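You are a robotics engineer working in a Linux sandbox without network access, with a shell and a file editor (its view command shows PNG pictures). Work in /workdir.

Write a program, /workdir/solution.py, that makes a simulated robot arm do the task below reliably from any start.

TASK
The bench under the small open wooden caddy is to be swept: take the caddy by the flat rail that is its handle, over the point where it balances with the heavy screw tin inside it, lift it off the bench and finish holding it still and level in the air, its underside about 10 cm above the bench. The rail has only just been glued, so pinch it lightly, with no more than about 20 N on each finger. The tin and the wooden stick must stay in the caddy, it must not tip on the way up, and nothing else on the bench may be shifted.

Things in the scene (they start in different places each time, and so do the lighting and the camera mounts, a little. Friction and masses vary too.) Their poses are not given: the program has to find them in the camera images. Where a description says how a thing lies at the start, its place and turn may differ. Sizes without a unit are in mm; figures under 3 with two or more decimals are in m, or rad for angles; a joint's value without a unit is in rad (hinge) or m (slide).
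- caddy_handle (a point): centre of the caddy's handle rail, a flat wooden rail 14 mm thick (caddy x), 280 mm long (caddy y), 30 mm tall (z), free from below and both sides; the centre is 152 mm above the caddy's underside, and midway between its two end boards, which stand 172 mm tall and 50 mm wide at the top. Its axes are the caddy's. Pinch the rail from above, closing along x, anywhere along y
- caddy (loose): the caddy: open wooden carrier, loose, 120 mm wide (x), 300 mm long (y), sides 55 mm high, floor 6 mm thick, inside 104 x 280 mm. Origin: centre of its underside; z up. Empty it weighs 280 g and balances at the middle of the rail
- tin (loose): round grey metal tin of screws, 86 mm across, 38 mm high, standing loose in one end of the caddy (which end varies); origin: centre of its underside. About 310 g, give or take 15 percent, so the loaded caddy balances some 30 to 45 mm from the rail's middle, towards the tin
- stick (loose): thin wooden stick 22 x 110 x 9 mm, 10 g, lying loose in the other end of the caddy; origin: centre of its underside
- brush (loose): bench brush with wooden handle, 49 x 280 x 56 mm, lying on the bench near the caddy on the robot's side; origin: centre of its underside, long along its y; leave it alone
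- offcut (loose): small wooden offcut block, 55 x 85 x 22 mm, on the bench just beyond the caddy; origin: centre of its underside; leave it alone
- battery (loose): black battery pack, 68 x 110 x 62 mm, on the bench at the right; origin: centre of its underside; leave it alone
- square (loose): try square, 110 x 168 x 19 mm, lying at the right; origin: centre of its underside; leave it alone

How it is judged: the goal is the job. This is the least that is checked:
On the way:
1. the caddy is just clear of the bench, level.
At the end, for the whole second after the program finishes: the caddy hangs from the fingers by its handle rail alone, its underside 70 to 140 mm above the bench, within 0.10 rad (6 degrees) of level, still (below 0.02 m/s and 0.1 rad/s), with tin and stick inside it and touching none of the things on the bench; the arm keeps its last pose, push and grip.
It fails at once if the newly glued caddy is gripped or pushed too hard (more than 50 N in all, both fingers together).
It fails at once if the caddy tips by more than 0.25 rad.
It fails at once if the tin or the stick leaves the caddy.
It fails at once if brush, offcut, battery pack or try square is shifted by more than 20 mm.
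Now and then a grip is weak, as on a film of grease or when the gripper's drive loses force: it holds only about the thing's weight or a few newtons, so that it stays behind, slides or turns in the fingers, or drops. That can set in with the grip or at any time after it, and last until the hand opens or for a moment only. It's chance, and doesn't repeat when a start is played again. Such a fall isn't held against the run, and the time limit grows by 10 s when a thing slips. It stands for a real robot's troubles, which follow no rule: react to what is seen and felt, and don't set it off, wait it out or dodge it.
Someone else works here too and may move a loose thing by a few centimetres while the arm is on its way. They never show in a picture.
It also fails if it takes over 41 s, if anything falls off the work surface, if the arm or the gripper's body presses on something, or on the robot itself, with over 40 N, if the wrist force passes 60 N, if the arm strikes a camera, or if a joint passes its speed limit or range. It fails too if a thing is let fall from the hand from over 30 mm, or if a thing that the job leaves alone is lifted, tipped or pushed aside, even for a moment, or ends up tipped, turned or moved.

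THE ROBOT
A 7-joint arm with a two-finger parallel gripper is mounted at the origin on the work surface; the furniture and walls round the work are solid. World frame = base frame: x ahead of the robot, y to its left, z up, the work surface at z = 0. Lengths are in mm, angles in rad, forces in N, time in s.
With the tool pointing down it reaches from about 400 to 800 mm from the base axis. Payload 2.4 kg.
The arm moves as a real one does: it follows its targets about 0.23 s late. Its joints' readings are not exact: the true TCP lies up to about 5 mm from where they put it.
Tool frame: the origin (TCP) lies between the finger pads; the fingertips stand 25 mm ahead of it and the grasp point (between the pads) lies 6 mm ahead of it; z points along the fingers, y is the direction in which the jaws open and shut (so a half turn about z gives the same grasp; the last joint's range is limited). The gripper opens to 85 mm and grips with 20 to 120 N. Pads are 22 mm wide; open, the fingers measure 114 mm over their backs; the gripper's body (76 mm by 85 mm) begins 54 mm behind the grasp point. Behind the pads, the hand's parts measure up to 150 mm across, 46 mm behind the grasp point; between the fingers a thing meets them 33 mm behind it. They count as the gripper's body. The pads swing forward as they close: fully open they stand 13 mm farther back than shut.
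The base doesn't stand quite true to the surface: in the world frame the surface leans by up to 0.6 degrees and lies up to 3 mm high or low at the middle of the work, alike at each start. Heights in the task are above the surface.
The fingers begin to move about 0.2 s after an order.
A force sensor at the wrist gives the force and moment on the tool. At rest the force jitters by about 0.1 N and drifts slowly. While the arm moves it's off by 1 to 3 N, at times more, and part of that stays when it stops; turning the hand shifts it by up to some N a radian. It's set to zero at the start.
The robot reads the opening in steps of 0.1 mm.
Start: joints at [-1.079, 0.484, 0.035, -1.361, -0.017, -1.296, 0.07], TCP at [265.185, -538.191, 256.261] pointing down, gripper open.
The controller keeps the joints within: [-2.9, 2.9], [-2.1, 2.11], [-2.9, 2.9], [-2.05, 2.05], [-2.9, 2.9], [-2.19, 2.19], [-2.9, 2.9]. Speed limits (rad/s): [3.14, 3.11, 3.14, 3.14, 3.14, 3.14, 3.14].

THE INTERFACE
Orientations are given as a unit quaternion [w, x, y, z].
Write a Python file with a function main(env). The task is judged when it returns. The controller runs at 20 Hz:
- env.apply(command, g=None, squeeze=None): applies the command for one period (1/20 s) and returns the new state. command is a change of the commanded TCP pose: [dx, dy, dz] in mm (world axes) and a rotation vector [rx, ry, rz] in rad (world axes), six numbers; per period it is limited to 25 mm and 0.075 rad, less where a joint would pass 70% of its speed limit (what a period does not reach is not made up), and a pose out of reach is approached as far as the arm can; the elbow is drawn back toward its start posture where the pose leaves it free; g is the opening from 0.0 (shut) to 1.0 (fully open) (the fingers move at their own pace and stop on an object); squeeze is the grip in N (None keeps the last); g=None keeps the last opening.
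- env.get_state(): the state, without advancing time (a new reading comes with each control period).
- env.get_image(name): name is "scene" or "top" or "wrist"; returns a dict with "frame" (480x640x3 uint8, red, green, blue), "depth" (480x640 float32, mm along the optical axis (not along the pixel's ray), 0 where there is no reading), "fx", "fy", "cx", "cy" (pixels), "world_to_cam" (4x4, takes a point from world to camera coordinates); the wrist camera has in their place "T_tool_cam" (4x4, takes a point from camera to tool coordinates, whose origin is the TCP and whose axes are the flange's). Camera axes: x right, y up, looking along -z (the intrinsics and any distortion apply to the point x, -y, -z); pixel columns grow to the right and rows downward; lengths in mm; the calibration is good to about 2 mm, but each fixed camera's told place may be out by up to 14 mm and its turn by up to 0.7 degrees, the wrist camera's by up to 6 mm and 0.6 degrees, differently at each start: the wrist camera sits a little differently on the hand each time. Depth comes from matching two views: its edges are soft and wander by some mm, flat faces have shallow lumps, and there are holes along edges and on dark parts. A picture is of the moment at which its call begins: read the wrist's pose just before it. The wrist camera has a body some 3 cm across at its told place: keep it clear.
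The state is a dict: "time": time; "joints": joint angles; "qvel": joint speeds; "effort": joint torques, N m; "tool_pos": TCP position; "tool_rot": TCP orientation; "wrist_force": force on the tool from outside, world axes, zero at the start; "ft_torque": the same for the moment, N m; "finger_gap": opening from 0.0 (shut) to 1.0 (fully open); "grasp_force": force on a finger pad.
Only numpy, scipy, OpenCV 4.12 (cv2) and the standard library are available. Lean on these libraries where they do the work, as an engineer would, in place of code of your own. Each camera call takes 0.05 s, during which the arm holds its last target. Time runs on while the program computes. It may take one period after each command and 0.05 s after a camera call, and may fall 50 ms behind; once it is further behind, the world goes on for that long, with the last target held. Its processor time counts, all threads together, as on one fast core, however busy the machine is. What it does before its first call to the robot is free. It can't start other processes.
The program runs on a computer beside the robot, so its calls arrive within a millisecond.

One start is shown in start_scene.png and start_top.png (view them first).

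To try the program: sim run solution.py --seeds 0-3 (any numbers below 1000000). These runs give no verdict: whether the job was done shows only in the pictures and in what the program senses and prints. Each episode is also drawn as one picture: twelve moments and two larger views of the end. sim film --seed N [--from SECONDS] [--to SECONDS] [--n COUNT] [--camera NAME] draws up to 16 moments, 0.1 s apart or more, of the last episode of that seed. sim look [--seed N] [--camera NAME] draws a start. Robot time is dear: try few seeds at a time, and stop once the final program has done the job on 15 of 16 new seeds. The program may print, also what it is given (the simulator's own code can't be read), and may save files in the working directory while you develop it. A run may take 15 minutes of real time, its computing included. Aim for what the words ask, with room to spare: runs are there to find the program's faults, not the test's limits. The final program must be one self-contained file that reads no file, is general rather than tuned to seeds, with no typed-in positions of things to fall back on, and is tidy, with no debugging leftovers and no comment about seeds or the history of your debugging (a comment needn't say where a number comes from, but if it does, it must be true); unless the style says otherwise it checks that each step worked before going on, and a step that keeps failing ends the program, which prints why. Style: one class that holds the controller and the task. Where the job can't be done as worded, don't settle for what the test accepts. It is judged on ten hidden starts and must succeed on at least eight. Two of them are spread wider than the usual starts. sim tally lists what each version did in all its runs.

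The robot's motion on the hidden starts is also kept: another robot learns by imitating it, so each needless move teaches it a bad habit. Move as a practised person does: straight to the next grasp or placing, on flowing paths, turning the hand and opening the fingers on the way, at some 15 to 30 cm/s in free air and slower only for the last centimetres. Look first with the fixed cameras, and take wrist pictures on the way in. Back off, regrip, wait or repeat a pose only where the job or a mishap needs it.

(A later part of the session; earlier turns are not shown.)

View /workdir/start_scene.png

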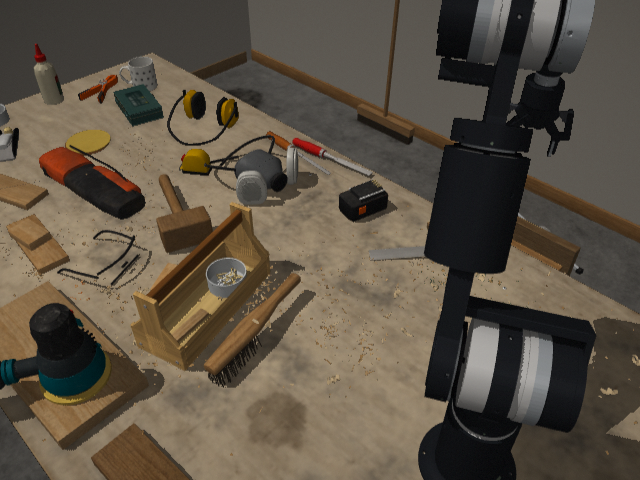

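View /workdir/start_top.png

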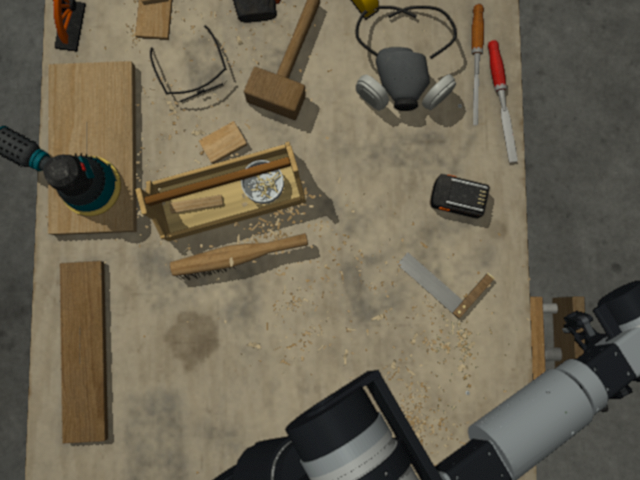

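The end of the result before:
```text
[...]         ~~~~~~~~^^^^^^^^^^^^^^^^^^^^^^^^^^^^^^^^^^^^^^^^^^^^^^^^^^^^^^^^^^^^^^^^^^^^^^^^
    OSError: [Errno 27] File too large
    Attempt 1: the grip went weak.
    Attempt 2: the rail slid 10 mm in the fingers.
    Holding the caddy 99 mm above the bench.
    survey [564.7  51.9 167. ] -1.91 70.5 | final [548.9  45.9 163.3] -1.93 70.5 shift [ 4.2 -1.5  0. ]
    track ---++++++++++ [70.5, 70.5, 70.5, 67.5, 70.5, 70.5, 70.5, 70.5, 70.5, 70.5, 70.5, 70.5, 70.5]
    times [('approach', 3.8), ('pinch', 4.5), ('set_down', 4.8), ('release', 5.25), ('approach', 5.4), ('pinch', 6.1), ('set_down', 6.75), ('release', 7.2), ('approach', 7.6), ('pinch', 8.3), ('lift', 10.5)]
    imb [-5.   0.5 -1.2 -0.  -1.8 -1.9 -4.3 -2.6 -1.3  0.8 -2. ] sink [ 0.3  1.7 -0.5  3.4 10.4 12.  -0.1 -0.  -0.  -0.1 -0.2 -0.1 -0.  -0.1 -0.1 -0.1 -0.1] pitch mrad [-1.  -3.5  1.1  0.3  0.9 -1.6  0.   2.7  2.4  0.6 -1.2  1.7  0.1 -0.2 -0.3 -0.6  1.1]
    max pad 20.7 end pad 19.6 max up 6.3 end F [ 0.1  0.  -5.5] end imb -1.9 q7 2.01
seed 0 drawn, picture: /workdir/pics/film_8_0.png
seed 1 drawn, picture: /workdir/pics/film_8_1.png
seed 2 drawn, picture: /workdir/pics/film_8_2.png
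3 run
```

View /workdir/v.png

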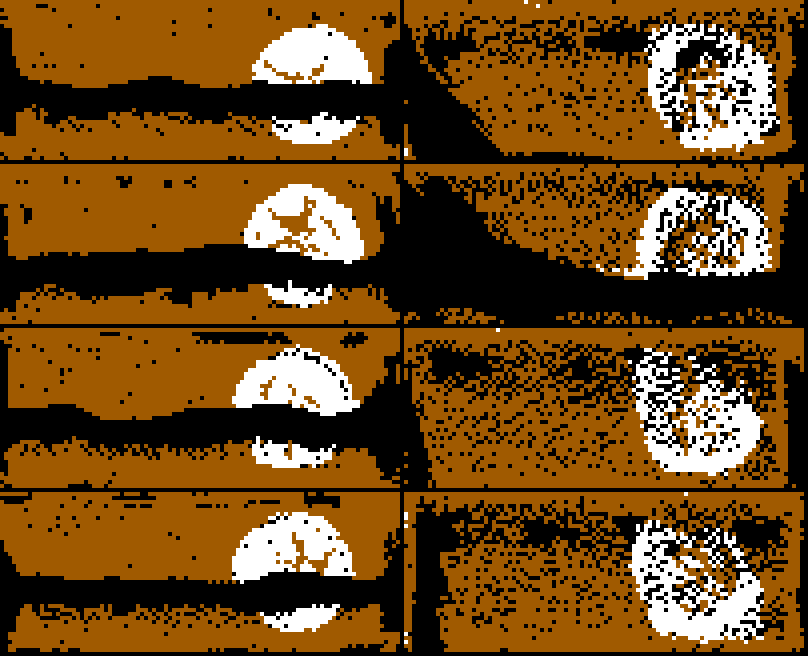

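```bash
cd /workdir; ls -la data; cat > tr.py <<'E'
import pickle,sys,glob,numpy as np
np.set_printoptions(precision=1,suppress=True,linewidth=200)
def load(f):
    try: return pickle.load(open(f,'rb'))['log']
    except Exception:
        u=pickle._Unpickler(open(f,'rb'))
        try:u.load()
        except Exception:pass
        return [v for v in u.memo.values() if isinstance(v,list) and len(v)>50][0]
f=sorted(glob.glob('data/r*'))[int(sys.argv[1])];a,b=float(sys.argv[2]),float(sys.argv[3])
for s,c,g in load(f):
    if a<=s['time']<=b: print(f"{s['time']:.2f}",s['tool_pos'],c[:3],None if g is None else round(g*85),s['wrist_force'],f"gap {s['finger_gap']*85:.1f} pad {s['grasp_force']:.1f} qv {abs(s['qvel']).max():.3f}")
E
for i in 0 1 2; do echo == $i; python3 tr.py $i 0 11 | tail -1; done; python3 tr.py 2 3.3 11; python3 tr.py 1 0 11
```

View /workdir/pics/film_8_2.png

```text
total 240204
drwxr-xr-x 2 agent agent     4096 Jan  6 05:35 .
drwxr-xr-x 4 agent agent     4096 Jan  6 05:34 ..
-rw-r--r-- 1 agent agent 36677730 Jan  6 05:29 p1799213368173135791.pkl
-rw-r--r-- 1 agent agent 53866713 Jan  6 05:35 r1799213720166778610.pkl
-rw-r--r-- 1 agent agent 62476216 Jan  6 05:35 r1799213724622151219.pkl
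-rw-r--r-- 1 agent agent 67108864 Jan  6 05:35 r1799213752123954404.pkl
-rw-r--r-- 1 agent agent  6453014 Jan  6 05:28 s1799213284554945485.pkl
-rw-r--r-- 1 agent agent  6453014 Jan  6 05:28 s1799213284892128565.pkl
-rw-r--r-- 1 agent agent  6453014 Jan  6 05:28 s1799213284967293092.pkl
-rw-r--r-- 1 agent agent  6453014 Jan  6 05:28 s1799213284970431211.pkl
== 0
7.60 [556.9  24.8 255.7] [0. 0. 0.] None [ 5.1 -2.8 -6. ] gap 13.7 pad 19.6 qv 0.013
== 1
8.05 [546.1 -38.8 255.6] [0. 0. 0.] None [ 0.5  0.7 -6.3] gap 13.7 pad 19.6 qv 0.013
== 2
10.50 [536.6  12.5 252.4] [0. 0. 0.] None [-1.4 -1.2 -5.6] gap 13.7 pad 19.6 qv 0.003
3.30 [534.9  10.9 206.4] [ 0.1  0.2 -4.4] 50 [-1.3 -1.5 -0.1] gap 50.0 pad 0.0 qv 0.291
3.35 [535.6  12.  200. ] [ 0.1  0.1 -3.9] 50 [-0.8 -1.5  0.4] gap 50.0 pad 0.0 qv 0.303
3.40 [536.2  12.7 193.7] [ 0.   0.1 -3.5] 50 [-1.3 -1.1  0.1] gap 50.0 pad 0.0 qv 0.274
3.50 [536.5  13.  182.2] [ 0.2 -0.4 -6.3] 50 [-1.3 -1.1 -0.1] gap 50.0 pad 0.0 qv 0.198
3.55 [536.5  13.  177.7] [ 0.  -0.  -2.4] 50 [-1.2 -1.1 -0. ] gap 50.0 pad 0.0 qv 0.178
3.60 [536.9  12.9 173.7] [ 0.  -0.  -2.2] 50 [-1.4 -1.2  0.3] gap 50.0 pad 0.0 qv 0.178
3.65 [537.1  12.7 170. ] [ 0.  -0.  -1.9] 50 [-1.3 -1.5 -0.2] gap 50.0 pad 0.0 qv 0.157
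3.75 [537.2  12.2 163.5] [ 0.2  0.1 -3.3] 50 [-1.6 -1.1  0.1] gap 50.0 pad 0.0 qv 0.110
3.80 [537.2  11.9 161.1] [ 0.   0.  -0.8] 50 [-1.3 -1.   0.4] gap 50.0 pad 0.0 qv 0.093
3.85 [537.4  11.8 159. ] [0. 0. 0.] 24 [-1.5 -1.1  0.5] gap 50.0 pad 0.0 qv 0.095
3.90 [537.4  12.  157.1] [0. 0. 0.] 22 [-1.4 -1.1  0.1] gap 50.0 pad 0.0 qv 0.075
3.95 [537.4  12.1 155.5] [0. 0. 0.] 20 [-1.2 -1.   0.1] gap 50.0 pad 0.0 qv 0.050
4.00 [537.4  12.2 154.4] [0. 0. 0.] 18 [-1.2 -1.  -0. ] gap 50.0 pad 0.0 qv 0.050
4.05 [537.4  12.2 153.8] [0. 0. 0.] 16 [-1.  -1.5 -0.2] gap 44.1 pad 0.0 qv 0.054
4.10 [537.3  12.2 153.3] [0. 0. 0.] 14 [-1.2 -1.4 -0.1] gap 36.8 pad 0.0 qv 0.051
4.15 [537.2  12.2 153. ] [0. 0. 0.] 12 [-1.4 -1.2  0. ] gap 29.4 pad 0.0 qv 0.052
4.20 [537.   12.2 152.7] [0. 0. 0.] 10 [-1.4 -1.3  0.1] gap 21.8 pad 0.0 qv 0.052
4.25 [536.7  12.3 152.4] [0. 0. 0.] 0 [-1.4 -1.3  0.7] gap 16.4 pad 0.8 qv 0.050
4.30 [536.9  12.2 152.4] [0. 0. 0.] 0 [-1.3 -2.   2.6] gap 14.1 pad 2.4 qv 0.053
4.35 [536.9  12.2 152.4] [0. 0. 0.] 0 [-1.8 -1.5  1.6] gap 13.8 pad 20.5 qv 0.046
4.40 [536.9  12.2 152.4] [0. 0. 0.] 0 [-1.5 -1.8  2.4] gap 13.8 pad 20.5 qv 0.046
4.45 [537.   12.2 152.4] [0. 0. 0.] 0 [-1.7 -1.9  2.4] gap 13.8 pad 20.5 qv 0.046
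4.50 [537.   12.2 152.4] [0. 0. 0.] 0 [-2.  -1.8  2.6] gap 13.8 pad 20.5 qv 0.046
4.55 [537.   12.2 152.4] [0.  0.  1.5] None [-1.8 -1.8  1.5] gap 13.8 pad 20.1 qv 0.044
4.60 [537.   12.3 152.3] [0.  0.  1.5] None [-2.  -1.8  0.2] gap 13.9 pad 12.4 qv 0.041
4.65 [537.   12.4 152.4] [0.  0.  1.5] None [-1.3 -1.5 -0.7] gap 14.0 pad 9.2 qv 0.037
4.70 [537.1  12.5 152.9] [0.  0.  1.5] None [-1.5 -1.3 -0.4] gap 14.0 pad 8.7 qv 0.040
4.80 [537.1  12.6 154.3] [0. 0. 3.] None [-1.6 -0.9 -0.7] gap 14.0 pad 7.4 qv 0.050
4.90 [537.1  12.6 156.7] [ 0.   0.  -5.9] 50 [-2.2 -0.9 -0.8] gap 14.0 pad 6.8 qv 0.061
4.95 [537.2  12.6 158.1] [0. 0. 0.] 50 [-2.9 -0.6 -0.3] gap 14.0 pad 6.9 qv 0.025
5.00 [537.3  12.6 158.5] [0. 0. 0.] 50 [-1.4 -0.4  0.2] gap 14.0 pad 7.6 qv 0.028
5.05 [537.3  12.6 158.4] [0. 0. 0.] 50 [-3.1 -0.6  0.2] gap 13.9 pad 8.6 qv 0.030
5.10 [537.9  12.5 158.4] [0. 0. 0.] 50 [-1.  -1.4 -0.2] gap 19.8 pad 0.0 qv 0.055
5.15 [538.2  12.3 158. ] [0. 0. 0.] 50 [-1.4 -1.4 -0. ] gap 27.1 pad 0.0 qv 0.035
5.20 [538.1  12.3 157.6] [0. 0. 0.] 50 [-1.3 -1.  -0.2] gap 34.6 pad 0.0 qv 0.035
5.25 [538.   12.3 157.1] [0. 0. 0.] 50 [-1.3 -1.1  0.1] gap 42.0 pad 0.0 qv 0.032
5.40 [537.5  12.3 156.1] [-0.3  0.2 -3. ] 50 [-1.5 -1.1  0.1] gap 50.0 pad 0.0 qv 0.022
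5.45 [537.5  12.3 155.9] [0. 0. 0.] 24 [-1.3 -1.3  0.1] gap 50.0 pad 0.0 qv 0.020
5.50 [537.8  12.4 155.5] [0. 0. 0.] 22 [-1.7 -1.3  0. ] gap 50.0 pad 0.0 qv 0.036
5.55 [538.   12.5 155. ] [0. 0. 0.] 20 [-1.4 -1.3  0. ] gap 50.0 pad 0.0 qv 0.027
5.60 [538.   12.6 154.4] [0. 0. 0.] 18 [-1.3 -0.9  0.1] gap 50.0 pad 0.0 qv 0.029
5.65 [537.8  12.6 153.9] [0. 0. 0.] 16 [-1.3 -1.  -0.4] gap 44.1 pad 0.0 qv 0.030
5.70 [537.6  12.6 153.4] [0. 0. 0.] 14 [-1.2 -1.3  0.1] gap 36.8 pad 0.0 qv 0.030
5.75 [537.4  12.6 153.2] [0. 0. 0.] 12 [-1.3 -1.5 -0. ] gap 29.4 pad 0.0 qv 0.029
5.80 [537.3  12.6 153. ] [0. 0. 0.] 10 [-1.2 -1.3  0.1] gap 21.8 pad 0.0 qv 0.031
5.85 [537.2  12.6 152.9] [0. 0. 0.] 0 [-1.4 -1.5  0.1] gap 16.4 pad 0.0 qv 0.027
5.90 [537.2  12.5 152.8] [0. 0. 0.] 0 [-0.5 -0.6  3. ] gap 14.2 pad 3.3 qv 0.029
5.95 [537.2  12.6 152.9] [0. 0. 0.] 0 [ 0.2 -0.7  6. ] gap 13.8 pad 20.5 qv 0.028
6.00 [537.1  12.6 152.9] [0. 0. 0.] 0 [ 0.8 -0.9  6.3] gap 13.8 pad 20.0 qv 0.028
6.05 [537.   12.6 152.9] [0. 0. 0.] 0 [ 0.1 -0.9  5.4] gap 13.8 pad 19.4 qv 0.025
6.10 [536.9  12.6 152.9] [0. 0. 0.] 0 [ 0.7 -0.9  5.7] gap 13.8 pad 19.4 qv 0.028
6.15 [536.7  12.6 152.7] [0.  0.  1.5] None [-0.5 -1.1  2.1] gap 13.8 pad 19.4 qv 0.030
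6.20 [536.5  12.6 152.4] [0.  0.  1.5] None [-0.2 -1.2  1.6] gap 13.8 pad 19.4 qv 0.027
6.25 [536.5  12.6 152.4] [0.  0.  1.5] None [-1.2 -1.5 -1.1] gap 13.8 pad 19.5 qv 0.023
6.30 [536.2  12.6 152.6] [0.  0.  1.5] None [-0.8 -1.4 -1.8] gap 13.7 pad 19.5 qv 0.037
6.40 [536.4  12.6 154. ] [0. 0. 3.] None [-1.3 -1.5 -1.7] gap 13.7 pad 19.5 qv 0.055
6.45 [536.5  12.6 155.1] [0.  0.  1.5] None [-1.1 -1.3 -1.5] gap 13.7 pad 19.5 qv 0.058
6.50 [536.5  12.6 156.5] [0.  0.  1.5] None [-1.4 -1.5 -1.9] gap 13.7 pad 19.5 qv 0.067
6.60 [536.7  12.6 160.1] [0. 0. 3.] None [-1.9 -1.5 -1.6] gap 13.7 pad 19.5 qv 0.066
6.65 [536.8  12.6 161.8] [0.  0.  1.5] None [-1.7 -1.3 -1.9] gap 13.6 pad 19.5 qv 0.061
6.70 [536.8  12.6 163.4] [0.  0.  1.5] None [-1.3 -1.  -1.8] gap 13.6 pad 19.5 qv 0.067
6.85 [537.   12.6 168.2] [ 0.   0.  -4.3] 50 [-1.8 -1.1 -1.1] gap 13.6 pad 19.5 qv 0.051
6.90 [537.1  12.7 169.1] [0. 0. 0.] 50 [-2.5 -0.8 -1. ] gap 13.6 pad 19.5 qv 0.011
6.95 [537.1  12.7 169.2] [0. 0. 0.] 50 [-1.3 -0.8 -0.9] gap 13.5 pad 19.6 qv 0.012
7.00 [537.1  12.7 169.2] [0. 0. 0.] 50 [-2.5 -0.8 -0.7] gap 13.5 pad 19.6 qv 0.018
7.05 [537.6  12.6 169.1] [0. 0. 0.] 50 [-1.4 -1.2 -0. ] gap 19.4 pad 0.0 qv 0.047
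7.10 [537.9  12.5 168.8] [0. 0. 0.] 50 [-1.4 -1.2  0.1] gap 26.7 pad 0.0 qv 0.019
7.15 [537.9  12.5 168.4] [0. 0. 0.] 50 [-1.3 -1.   0.2] gap 34.2 pad 0.0 qv 0.019
7.20 [537.9  12.5 168. ] [0. 0. 0.] 50 [-1.4 -1.3  0.2] gap 41.6 pad 0.0 qv 0.020
7.35 [537.7  12.6 167.2] [-0.4 -0.  -5.5] 50 [-1.5 -1.  -0. ] gap 50.0 pad 0.0 qv 0.011
7.40 [537.7  12.6 167. ] [-0.   0.  -2.2] 50 [-1.6 -1.2  0.4] gap 50.0 pad 0.0 qv 0.035
7.45 [537.9  12.6 166.1] [-0.   0.  -1.9] 50 [-1.3 -1.3  0.3] gap 50.0 pad 0.0 qv 0.073
7.55 [537.3  12.6 162.1] [ 0.  -0.1 -3.4] 50 [-1.2 -1.3  0.1] gap 50.0 pad 0.0 qv 0.075
7.60 [536.9  12.6 160. ] [ 0.  -0.  -0.8] 50 [-1.4 -1.2  0.3] gap 50.0 pad 0.0 qv 0.073
7.65 [536.8  12.6 158.1] [0. 0. 0.] 24 [-1.5 -1.4  0. ] gap 50.0 pad 0.0 qv 0.082
7.70 [536.7  12.5 156.3] [0. 0. 0.] 22 [-1.2 -1.  -0.3] gap 50.0 pad 0.0 qv 0.065
7.75 [536.6  12.5 154.9] [0. 0. 0.] 20 [-1.4 -1.2 -0.5] gap 50.0 pad 0.0 qv 0.045
7.80 [536.6  12.5 154. ] [0. 0. 0.] 18 [-1.5 -1.2 -0. ] gap 50.0 pad 0.0 qv 0.031
7.85 [536.6  12.5 153.5] [0. 0. 0.] 16 [-1.5 -1.2 -0.3] gap 44.1 pad 0.0 qv 0.021
7.90 [536.7  12.5 153.2] [0. 0. 0.] 14 [-1.7 -1.2 -0.3] gap 36.8 pad 0.0 qv 0.016
7.95 [536.7  12.5 153.1] [0. 0. 0.] 12 [-1.4 -1.2  0. ] gap 29.4 pad 0.0 qv 0.015
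8.00 [536.7  12.5 153. ] [0. 0. 0.] 10 [-1.2 -1.3 -0. ] gap 21.8 pad 0.0 qv 0.017
8.05 [536.7  12.5 152.9] [0. 0. 0.] 0 [-1.3 -1.3  0.1] gap 16.4 pad 0.0 qv 0.015
8.10 [536.9  12.4 152.9] [0. 0. 0.] 0 [-0.8 -1.2  3.6] gap 14.2 pad 3.3 qv 0.015
8.15 [536.8  12.4 153. ] [0. 0. 0.] 0 [ 0.2 -0.8  5.4] gap 13.8 pad 20.7 qv 0.016
8.20 [536.8  12.5 153. ] [0. 0. 0.] 0 [ 0.1 -1.1  5.7] gap 13.8 pad 20.4 qv 0.015
8.25 [536.7  12.5 153. ] [0. 0. 0.] 0 [-0.1 -1.   5.5] gap 13.8 pad 20.1 qv 0.015
8.30 [536.7  12.5 153. ] [0. 0. 0.] 0 [ 0.1 -0.9  5.5] gap 13.8 pad 19.8 qv 0.014
8.35 [536.6  12.5 153. ] [0.  0.  1.5] None [ 0.5 -1.   6.1] gap 13.8 pad 19.6 qv 0.014
8.40 [536.6  12.5 153. ] [0.  0.  1.5] None [ 0.7 -0.8  6.1] gap 13.8 pad 19.6 qv 0.012
8.45 [536.6  12.5 153.1] [0.  0.  1.5] None [-0.2 -1.2  3.6] gap 13.8 pad 19.4 qv 0.012
8.50 [536.3  12.6 153.1] [0.  0.  1.5] None [-0.3 -1.1  1.2] gap 13.8 pad 19.4 qv 0.043
8.60 [535.3  12.6 153.5] [0. 0. 3.] None [-1.4 -1.3 -6. ] gap 13.7 pad 19.5 qv 0.060
8.65 [535.   12.5 154.2] [0.  0.  1.5] None [-1.4 -1.3 -6. ] gap 13.7 pad 19.5 qv 0.057
8.70 [535.2  12.5 155.6] [0.  0.  1.5] None [-1.3 -1.4 -5.9] gap 13.7 pad 19.5 qv 0.066
8.80 [536.   12.5 159.6] [0. 0. 3.] None [-1.2 -1.3 -5.3] gap 13.7 pad 19.6 qv 0.062
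8.85 [536.4  12.5 161.4] [0.  0.  1.5] None [-1.2 -1.1 -5.4] gap 13.7 pad 19.6 qv 0.060
8.90 [536.5  12.5 163.2] [0.  0.  1.5] None [-1.1 -1.  -5.7] gap 13.7 pad 19.6 qv 0.075
9.00 [536.5  12.5 166.6] [0. 0. 3.] None [-1.6 -1.1 -5.4] gap 13.7 pad 19.5 qv 0.064
9.05 [536.6  12.5 168.1] [0.  0.  2.3] None [-1.2 -1.4 -5.5] gap 13.7 pad 19.5 qv 0.058
9.10 [536.6  12.5 169.6] [0.  0.  2.8] None [-1.3 -1.2 -5.7] gap 13.7 pad 19.5 qv 0.076
9.20 [536.5  12.5 173.3] [0. 0. 7.] None [-1.3 -1.  -5.9] gap 13.7 pad 19.5 qv 0.084
9.25 [536.6  12.5 175.3] [0.  0.  5.3] None [-0.9 -1.1 -6.1] gap 13.7 pad 19.5 qv 0.098
9.30 [536.5  12.5 177.8] [0.  0.  6.6] None [-1.1 -1.3 -6.2] gap 13.7 pad 19.5 qv 0.152
9.40 [536.4  12.5 185.6] [ 0.  0. 15.] None [-1.6 -1.  -5.3] gap 13.7 pad 19.5 qv 0.185
9.45 [536.7  12.5 190.2] [0.  0.  7.5] None [-0.8 -1.  -6.3] gap 13.7 pad 19.5 qv 0.210
9.50 [536.6  12.5 195.7] [0.  0.  6.4] None [-1.2 -1.5 -6.9] gap 13.7 pad 19.5 qv 0.306
9.60 [536.8  12.5 209.8] [ 0.   0.  10.6] None [-1.2 -1.9 -5.3] gap 13.7 pad 19.6 qv 0.277
9.65 [537.3  12.6 216.3] [0.  0.  3.5] None [-0.4 -1.7 -5.2] gap 13.7 pad 19.6 qv 0.256
9.70 [537.2  12.6 222.3] [0.  0.  2.9] None [-0.7 -1.6 -5.3] gap 13.7 pad 19.6 qv 0.283
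9.80 [537.   12.6 233.1] [0.  0.  4.7] None [-1.2 -1.6 -5. ] gap 13.7 pad 19.6 qv 0.192
9.85 [537.1  12.6 237.1] [0.  0.  1.5] None [-1.  -1.1 -5.2] gap 13.7 pad 19.6 qv 0.161
9.90 [537.   12.6 240.3] [0.  0.  1.3] None [-1.3 -1.4 -5.4] gap 13.7 pad 19.6 qv 0.162
10.00 [536.6  12.6 245.6] [0.  0.  1.7] None [-1.6 -1.1 -4.9] gap 13.7 pad 19.6 qv 0.100
10.05 [536.7  12.6 247.5] [0. 0. 0.] None [-1.2 -1.2 -4.9] gap 13.7 pad 19.6 qv 0.081
10.10 [536.6  12.6 249. ] [0. 0. 0.] None [-1.3 -1.2 -5.7] gap 13.7 pad 19.6 qv 0.068
10.20 [536.6  12.5 251. ] [0. 0. 0.] None [-1.5 -1.5 -5.3] gap 13.7 pad 19.6 qv 0.029
10.25 [536.6  12.5 251.5] [0. 0. 0.] None [-1.3 -1.4 -5.6] gap 13.7 pad 19.6 qv 0.020
10.30 [536.6  12.5 251.8] [0. 0. 0.] None [-1.2 -1.4 -5.7] gap 13.7 pad 19.6 qv 0.015
10.40 [536.6  12.5 252.2] [0. 0. 0.] None [-1.5 -1.2 -5.7] gap 13.7 pad 19.6 qv 0.007
10.45 [536.6  12.5 252.3] [0. 0. 0.] None [-1.4 -1.2 -5.7] gap 13.7 pad 19.6 qv 0.005
10.50 [536.6  12.5 252.4] [0. 0. 0.] None [-1.4 -1.2 -5.6] gap 13.7 pad 19.6 qv 0.003
0.15 [ 265.1 -537.9  255.9] [2.8 5.1 1.5] 50 [ 0.1 -0.  -0. ] gap 85.0 pad 0.0 qv 0.003
0.20 [ 265.1 -537.9  256. ] [2.1 3.8 1.1] 50 [-0.1 -0.2 -0.4] gap 85.0 pad 0.0 qv 0.017
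0.25 [ 265.4 -537.4  256.5] [2.8 5.1 1.5] 50 [-0.1 -0.4 -0.5] gap 85.0 pad 0.0 qv 0.050
0.30 [ 266.4 -535.6  257.1] [3.5 6.4 1.8] 50 [-0.4 -0.4  0. ] gap 85.0 pad 0.0 qv 0.083
0.35 [ 267.9 -532.5  257.9] [4.1 7.7 2.1] 50 [-0.4 -0.3  0.2] gap 79.5 pad 0.0 qv 0.126
0.40 [ 270.2 -528.4  259. ] [4.8 9.  2.4] 50 [-0.1 -0.5  0.2] gap 72.9 pad 0.0 qv 0.157
0.45 [ 273.  -523.3  260.4] [ 5.5 10.3  2.7] 50 [-0.5 -0.4  0.1] gap 65.9 pad 0.0 qv 0.193
0.50 [ 276.5 -516.9  262.2] [ 5.6 10.3  2.6] 50 [-0.3  0.   0.3] gap 58.8 pad 0.0 qv 0.234
0.55 [ 280.7 -509.5  264.3] [ 5.6 10.3  2.5] 50 [-0.   0.3  0.3] gap 51.5 pad 0.0 qv 0.277
0.60 [ 285.4 -501.   266.6] [ 5.6 10.4  2.4] 50 [-0.1 -0.1 -0.1] gap 50.1 pad 0.0 qv 0.306
0.65 [ 290.5 -491.8  269.1] [ 5.6 10.4  2.3] 50 [ 0.1  0.  -0.7] gap 50.0 pad 0.0 qv 0.327
0.70 [ 295.6 -482.3  271.7] [ 5.6 10.4  2.2] 50 [ 0.2  0.  -0.7] gap 50.0 pad 0.0 qv 0.341
0.75 [ 300.8 -472.6  274.3] [ 5.6 10.4  2.2] 50 [ 0.2  0.5 -1.1] gap 50.0 pad 0.0 qv 0.350
0.80 [ 305.9 -462.8  276.8] [ 5.6 10.4  2.1] 50 [-0.2 -0.4  0.1] gap 50.0 pad 0.0 qv 0.357
0.85 [ 311.3 -452.8  279.1] [ 5.6 10.4  2. ] 50 [-0.5 -0.3 -0.1] gap 50.0 pad 0.0 qv 0.358
0.90 [ 316.9 -442.7  281.4] [ 5.6 10.4  1.9] 50 [-0.   0.2  0. ] gap 50.0 pad 0.0 qv 0.368
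0.95 [ 322.7 -432.5  283.6] [ 5.6 10.4  1.8] 50 [ 0.2 -0.   0. ] gap 50.0 pad 0.0 qv 0.366
1.00 [ 328.4 -422.   285.7] [ 5.6 10.5  1.7] 50 [ 0.1 -0.2  0.8] gap 50.0 pad 0.0 qv 0.372
1.05 [ 334.  -411.6  287.7] [ 5.6 10.5  1.6] 50 [-0.5 -0.1  0.6] gap 50.0 pad 0.0 qv 0.376
1.10 [ 339.7 -401.1  289.6] [ 5.6 10.5  1.5] 50 [-0.6  0.1 -0. ] gap 50.0 pad 0.0 qv 0.376
1.15 [ 345.4 -390.6  291.4] [ 5.6 10.5  1.4] 50 [-0.6 -0.2 -0.7] gap 50.0 pad 0.0 qv 0.379
1.20 [ 351.1 -380.   293.1] [ 5.6 10.5  1.3] 50 [ 0.   0.1 -0.3] gap 50.0 pad 0.0 qv 0.380
1.25 [ 356.8 -369.5  294.7] [ 5.7 10.5  1.2] 50 [0.2 0.1 0.2] gap 50.0 pad 0.0 qv 0.387
1.30 [ 362.4 -358.9  296.3] [ 5.7 10.5  1.1] 50 [-0.1  0.1  0.9] gap 50.0 pad 0.0 qv 0.385
1.35 [ 368.  -348.5  297.7] [ 5.7 10.5  1. ] 50 [0.1 0.  0.3] gap 50.0 pad 0.0 qv 0.391
1.40 [ 373.6 -338.   299.1] [ 5.7 10.5  0.9] 50 [ 0.6  0.3 -0.1] gap 50.0 pad 0.0 qv 0.394
1.45 [ 379.3 -327.5  300.3] [ 5.7 10.5  0.8] 50 [ 1.   0.7 -0.3] gap 50.0 pad 0.0 qv 0.394
1.50 [ 384.9 -317.   301.5] [ 5.7 10.6  0.7] 50 [ 0.1 -0.  -0.2] gap 50.0 pad 0.0 qv 0.399
1.55 [ 390.5 -306.5  302.5] [ 5.7 10.6  0.5] 50 [0.2 0.5 0.2] gap 50.0 pad 0.0 qv 0.399
1.60 [ 396.2 -295.9  303.5] [ 5.7 10.6  0.4] 50 [-0.3  1.1 -0.7] gap 50.0 pad 0.0 qv 0.403
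1.65 [ 401.8 -285.4  304.3] [ 5.7 10.6  0.2] 50 [-0.2  1.1 -0.1] gap 50.0 pad 0.0 qv 0.405
1.70 [ 407.5 -274.9  305. ] [ 5.7 10.6  0.1] 50 [-0.3 -0.1 -0.2] gap 50.0 pad 0.0 qv 0.403
1.80 [ 418.7 -254.   306. ] [12.9 14.3  0.7] 50 [0.2 1.3 0.8] gap 50.0 pad 0.0 qv 0.352
1.85 [ 423.6 -244.8  306.3] [ 6.   9.8 -0.3] 50 [0.5 0.8 1.2] gap 50.0 pad 0.0 qv 0.359
1.90 [ 428.6 -236.2  306.4] [ 5.9 10.  -0.6] 50 [0.5 0.3 0.3] gap 50.0 pad 0.0 qv 0.385
1.95 [ 434.2 -227.   306.5] [ 5.9 10.2 -0.8] 50 [ 0.8  0.7 -0.4] gap 50.0 pad 0.0 qv 0.392
2.05 [ 446.7 -207.8  306.6] [12.3 19.7 -3.2] 50 [0.8 1.1 0.3] gap 50.0 pad 0.0 qv 0.341
2.10 [ 452.  -199.1  306.4] [ 5.9 10.2 -1.8] 50 [0.4 0.4 0.3] gap 50.0 pad 0.0 qv 0.371
2.15 [ 457.4 -190.2  305.7] [ 5.8 10.2 -2.1] 50 [ 0.3  0.7 -0. ] gap 50.0 pad 0.0 qv 0.406
2.20 [ 463.4 -180.   304.5] [ 5.8 10.2 -2.5] 50 [ 0.9  0.7 -0.5] gap 50.0 pad 0.0 qv 0.417
2.30 [ 476.  -158.9  301.1] [11.3 19.7 -6.9] 50 [1.7 1.4 0.1] gap 50.0 pad 0.0 qv 0.361
2.35 [ 481.3 -149.7  299.2] [ 5.5  9.8 -4.1] 50 [0.5 0.6 0.5] gap 50.0 pad 0.0 qv 0.382
2.40 [ 486.8 -140.5  297. ] [ 5.4  9.6 -4.8] 50 [ 0.4 -0.4  1.1] gap 50.0 pad 0.0 qv 0.420
2.45 [ 492.8 -130.4  293.9] [ 5.2  9.3 -5.5] 50 [ 0.4 -0.2  0.5] gap 50.0 pad 0.0 qv 0.430
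2.55 [ 504.7 -109.6  286.1] [  9.1  17.3 -13.7] 50 [ 1.   1.4 -0.5] gap 50.0 pad 0.0 qv 0.365
2.60 [ 509.5 -100.8  282. ] [ 4.1  7.5 -8.4] 50 [0.1 0.9 0.4] gap 50.0 pad 0.0 qv 0.385
2.65 [514.6 -92.3 277.1] [ 3.6  6.5 -9.4] 50 [0.5 0.6 0.9] gap 50.0 pad 0.0 qv 0.398
2.70 [520.3 -83.3 271.3] [ 2.7  4.9 -9.5] 50 [0.7 0.1 1.1] gap 50.0 pad 0.0 qv 0.383
2.80 [530.  -66.6 256.2] [  3.9   6.1 -18.8] 50 [1.  1.  0.5] gap 50.0 pad 0.0 qv 0.298
2.85 [533.  -60.3 248.4] [ 0.9  1.6 -7.5] 50 [0.9 0.8 0.5] gap 50.0 pad 0.0 qv 0.313
2.90 [536.3 -54.8 240. ] [ 0.6  1.  -6.8] 50 [0.4 0.9 0.3] gap 50.0 pad 0.0 qv 0.380
2.95 [539.  -49.7 230.9] [ 0.4  0.7 -6. ] 50 [0.2 0.8 0.1] gap 50.0 pad 0.0 qv 0.372
3.05 [542.  -43.  213.5] [  0.5   1.3 -10.9] 50 [ 0.7  0.4 -1. ] gap 50.0 pad 0.0 qv 0.296
3.10 [542.8 -41.5 206.7] [ 0.1  0.2 -4.2] 50 [ 0.3  0.7 -0.2] gap 50.0 pad 0.0 qv 0.272
3.15 [543.9 -40.5 200.4] [ 0.1  0.1 -3.8] 50 [0.9 0.7 0.4] gap 50.0 pad 0.0 qv 0.287
3.20 [544.6 -39.9 194.2] [ 0.   0.1 -3.3] 50 [ 1.3  0.7 -0.5] gap 50.0 pad 0.0 qv 0.256
3.30 [545.  -39.2 183.1] [ 0.8 -0.9 -6.1] 50 [ 0.4  0.5 -0.5] gap 50.0 pad 0.0 qv 0.188
3.35 [545.1 -39.1 178.9] [ 0.1 -0.1 -2.3] 50 [ 0.   0.1 -0.2] gap 50.0 pad 0.0 qv 0.166
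3.40 [545.5 -39.2 175.2] [ 0.  -0.1 -2.1] 50 [0.7 0.4 0.3] gap 50.0 pad 0.0 qv 0.165
3.45 [545.9 -39.4 171.7] [ 0.  -0.  -1.8] 50 [0.5 0.8 0.2] gap 50.0 pad 0.0 qv 0.149
3.55 [546.3 -40.  165.6] [-0.4  0.9 -3.3] 50 [ 0.7  0.8 -0.4] gap 50.0 pad 0.0 qv 0.100
3.60 [546.3 -40.3 163.3] [-0.   0.1 -0.2] 50 [ 0.7  0.4 -0.5] gap 50.0 pad 0.0 qv 0.096
3.65 [546.4 -40.2 161.3] [0. 0. 0.] 24 [ 0.6  0.5 -0.4] gap 50.0 pad 0.0 qv 0.089
3.70 [546.3 -39.8 159.5] [0. 0. 0.] 22 [ 0.6  0.4 -0.4] gap 50.0 pad 0.0 qv 0.067
3.75 [546.2 -39.5 158.1] [0. 0. 0.] 20 [ 1.   0.7 -0.3] gap 50.0 pad 0.0 qv 0.063
3.80 [546.1 -39.2 157.2] [0. 0. 0.] 18 [ 0.8  0.7 -0.2] gap 50.0 pad 0.0 qv 0.065
3.85 [546.1 -39.1 156.7] [0. 0. 0.] 16 [ 0.7  0.8 -0.3] gap 44.1 pad 0.0 qv 0.065
3.90 [545.9 -39.  156.3] [0. 0. 0.] 14 [ 0.3  0.7 -0.1] gap 36.8 pad 0.0 qv 0.064
3.95 [545.7 -38.9 155.9] [0. 0. 0.] 12 [ 0.5  0.5 -0.2] gap 29.4 pad 0.0 qv 0.063
4.00 [545.4 -38.9 155.6] [0. 0. 0.] 10 [ 0.5  0.7 -0.1] gap 21.8 pad 0.0 qv 0.063
4.05 [545.3 -38.8 155.3] [0. 0. 0.] 0 [2.2 2.  1.1] gap 16.4 pad 1.2 qv 0.057
4.10 [545.7 -38.5 155.4] [0. 0. 0.] 0 [ 0.9  1.3 -0.8] gap 14.1 pad 0.9 qv 0.058
4.15 [545.7 -38.5 155.4] [0. 0. 0.] 0 [0.2 1.3 0.5] gap 13.7 pad 20.4 qv 0.062
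4.20 [545.7 -38.5 155.4] [0. 0. 0.] 0 [-0.1  1.9  1.4] gap 13.7 pad 20.5 qv 0.058
4.25 [545.7 -38.5 155.4] [0. 0. 0.] 0 [-0.2  1.9  0.9] gap 13.7 pad 20.4 qv 0.057
4.30 [545.7 -38.5 155.4] [0. 0. 0.] 0 [-0.6  2.1  1. ] gap 13.7 pad 20.4 qv 0.054
4.35 [545.7 -38.5 155.4] [0.  0.  1.5] None [-0.9  2.4  1.1] gap 13.7 pad 20.3 qv 0.053
4.40 [545.7 -38.5 155.4] [0.  0.  1.5] None [-0.5  1.9 -0.4] gap 13.7 pad 20.1 qv 0.053
4.45 [545.6 -38.7 155.5] [0.  0.  1.5] None [-0.2  0.7 -4.1] gap 13.7 pad 19.5 qv 0.052
4.50 [545.6 -38.9 155.8] [0.  0.  1.5] None [ 0.9  0.7 -6.2] gap 13.7 pad 19.5 qv 0.050
4.60 [545.4 -38.9 157. ] [0. 0. 3.] None [ 0.7  0.5 -6.6] gap 13.7 pad 19.5 qv 0.053
4.65 [545.5 -38.9 157.9] [0.  0.  1.5] None [ 0.7  0.2 -6.5] gap 13.7 pad 19.5 qv 0.050
4.70 [545.6 -38.9 159.2] [0.  0.  1.5] None [ 0.5  0.2 -6.8] gap 13.7 pad 19.5 qv 0.068
4.80 [545.8 -38.8 162.9] [0. 0. 3.] None [ 0.7  0.8 -6.1] gap 13.7 pad 19.5 qv 0.062
4.85 [546.  -38.8 164.6] [0.  0.  1.5] None [ 1.   0.6 -6.2] gap 13.7 pad 19.6 qv 0.057
4.90 [546.1 -38.8 166.3] [0.  0.  1.5] None [ 0.5  0.5 -6.2] gap 13.7 pad 19.6 qv 0.072
5.00 [546.  -38.8 169.7] [0. 0. 3.] None [ 0.2  0.2 -6. ] gap 13.7 pad 19.6 qv 0.062
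5.05 [546.1 -38.8 171.2] [0.  0.  2.2] None [ 0.4  0.5 -6.3] gap 13.7 pad 19.6 qv 0.062
5.10 [546.1 -38.8 172.7] [0.  0.  2.8] None [ 0.6  0.9 -6.7] gap 13.7 pad 19.6 qv 0.076
5.20 [545.9 -38.8 176.3] [0. 0. 7.] None [ 0.4  0.7 -6.3] gap 13.7 pad 19.5 qv 0.086
5.25 [546.1 -38.8 178.3] [0.  0.  5.3] None [ 0.6  0.7 -7.2] gap 13.7 pad 19.5 qv 0.093
5.30 [545.9 -38.8 180.8] [0.  0.  6.6] None [ 0.5  0.3 -6.9] gap 13.7 pad 19.5 qv 0.150
5.40 [545.8 -38.8 188.6] [ 0.  0. 15.] None [ 0.1  0.2 -6.6] gap 13.7 pad 19.5 qv 0.186
5.45 [546.1 -38.8 193.2] [0.  0.  7.5] None [ 1.   0.4 -7.3] gap 13.7 pad 19.5 qv 0.208
5.50 [546.  -38.8 198.7] [0.  0.  6.4] None [ 0.6  0.1 -7.3] gap 13.7 pad 19.5 qv 0.310
5.60 [546.2 -38.8 212.7] [ 0.   0.  10.6] None [ 0.2  1.  -6.1] gap 13.7 pad 19.6 qv 0.272
5.65 [546.8 -38.8 219.3] [0.  0.  3.5] None [ 1.4  0.6 -6.6] gap 13.7 pad 19.6 qv 0.250
5.70 [546.7 -38.8 225.3] [0.  0.  2.9] None [ 0.5  0.3 -6.5] gap 13.7 pad 19.6 qv 0.284
5.80 [546.5 -38.8 236.1] [0.  0.  4.7] None [ 0.5  0.6 -5.8] gap 13.7 pad 19.6 qv 0.192
5.85 [546.6 -38.8 240. ] [0.  0.  1.5] None [ 0.7  0.5 -6. ] gap 13.7 pad 19.6 qv 0.160
5.90 [546.5 -38.8 243.3] [0.  0.  1.3] None [ 0.4  0.8 -6.2] gap 13.7 pad 19.6 qv 0.160
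6.00 [546.1 -38.8 248.5] [0.  0.  1.7] None [-0.1  0.1 -5.9] gap 13.7 pad 19.6 qv 0.097
6.05 [546.2 -38.8 250.4] [0. 0. 0.] None [ 0.8  0.4 -5.9] gap 13.7 pad 19.6 qv 0.079
6.10 [546.2 -38.8 251.9] [0. 0. 0.] None [ 0.5  0.7 -6. ] gap 13.7 pad 19.6 qv 0.071
6.20 [546.1 -38.8 253.9] [0. 0. 0.] None [ 0.4  0.8 -6.1] gap 13.7 pad 19.6 qv 0.030
6.25 [546.1 -38.8 254.5] [0. 0. 0.] None [ 0.4  0.8 -6.1] gap 13.7 pad 19.6 qv 0.021
6.30 [546.  -38.8 254.8] [0. 0. 0.] None [ 0.5  0.5 -6.4] gap 13.7 pad 19.6 qv 0.018
6.40 [546.  -38.8 255.2] [0. 0. 0.] None [ 0.4  0.6 -6.3] gap 13.7 pad 19.6 qv 0.023
6.45 [546.  -38.8 255.4] [0. 0. 0.] None [ 0.4  0.5 -6.5] gap 13.7 pad 19.6 qv 0.019
6.50 [546.  -38.8 255.5] [0. 0. 0.] None [ 0.5  0.5 -6.4] gap 13.7 pad 19.6 qv 0.022
6.60 [546.  -38.8 255.8] [0. 0. 0.] None [ 0.6  0.7 -6.5] gap 13.7 pad 19.6 qv 0.022
6.65 [546.1 -38.8 255.9] [0. 0. 0.] None [ 0.4  0.6 -6.4] gap 13.7 pad 19.6 qv 0.020
6.70 [546.1 -38.8 256. ] [0. 0. 0.] None [ 0.4  0.5 -6.4] gap 13.7 pad 19.6 qv 0.018
6.80 [546.1 -38.8 256.3] [0. 0. 0.] None [ 0.5  0.7 -6.7] gap 13.7 pad 19.6 qv 0.020
6.85 [546.1 -38.8 256.4] [0. 0. 0.] None [ 0.5  0.7 -6.3] gap 13.7 pad 19.6 qv 0.020
6.90 [546.1 -38.8 256.4] [0. 0. 0.] None [ 0.5  0.6 -6.4] gap 13.7 pad 19.6 qv 0.020
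7.00 [546.1 -38.8 256.1] [0. 0. 0.] None [ 0.6  0.7 -6.4] gap 13.7 pad 19.6 qv 0.023
7.05 [546.1 -38.8 256. ] [0. 0. 0.] None [ 0.7  0.4 -6.5] gap 13.7 pad 19.6 qv 0.016
7.10 [546.1 -38.8 255.9] [0. 0. 0.] None [ 0.6  0.5 -6.4] gap 13.7 pad 19.6 qv 0.019
7.20 [546.1 -38.8 255.7] [0. 0. 0.] None [ 0.5  0.5 -6.3] gap 13.7 pad 19.6 qv 0.019
7.25 [546.1 -38.8 255.7] [0. 0. 0.] None [ 0.4  0.5 -6.3] gap 13.7 pad 19.6 qv 0.020
7.30 [546.1 -38.8 255.7] [0. 0. 0.] None [ 0.5  0.5 -6.5] gap 13.7 pad 19.6 qv 0.017
7.40 [546.1 -38.8 255.7] [0. 0. 0.] None [ 0.7  0.5 -6.3] gap 13.7 pad 19.6 qv 0.017
7.45 [546.  -38.8 255.7] [0. 0. 0.] None [ 0.7  0.5 -6.4] gap 13.7 pad 19.6 qv 0.017
7.50 [546.  -38.8 255.6] [0. 0. 0.] None [ 0.5  0.6 -6.2] gap 13.7 pad 19.6 qv 0.016
7.60 [546.1 -38.8 255.6] [0. 0. 0.] None [ 0.6  0.6 -6.3] gap 13.7 pad 19.6 qv 0.017
7.65 [546.1 -38.8 255.6] [0. 0. 0.] None [ 0.6  0.5 -6.4] gap 13.7 pad 19.6 qv 0.013
7.70 [546.1 -38.8 255.6] [0. 0. 0.] None [ 0.6  0.4 -6.3] gap 13.7 pad 19.6 qv 0.016
7.80 [546.1 -38.8 255.6] [0. 0. 0.] None [ 0.4  0.5 -6. ] gap 13.7 pad 19.6 qv 0.017
7.85 [546.1 -38.8 255.6] [0. 0. 0.] None [ 0.5  0.6 -6.3] gap 13.7 pad 19.6 qv 0.014
7.90 [546.1 -38.8 255.6] [0. 0. 0.] None [ 0.5  0.5 -6.3] gap 13.7 pad 19.6 qv 0.014
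8.00 [546.1 -38.8 255.6] [0. 0. 0.] None [ 0.5  0.6 -6.1] gap 13.7 pad 19.6 qv 0.014
8.05 [546.1 -38.8 255.6] [0. 0. 0.] None [ 0.5  0.7 -6.3] gap 13.7 pad 19.6 qv 0.013
```

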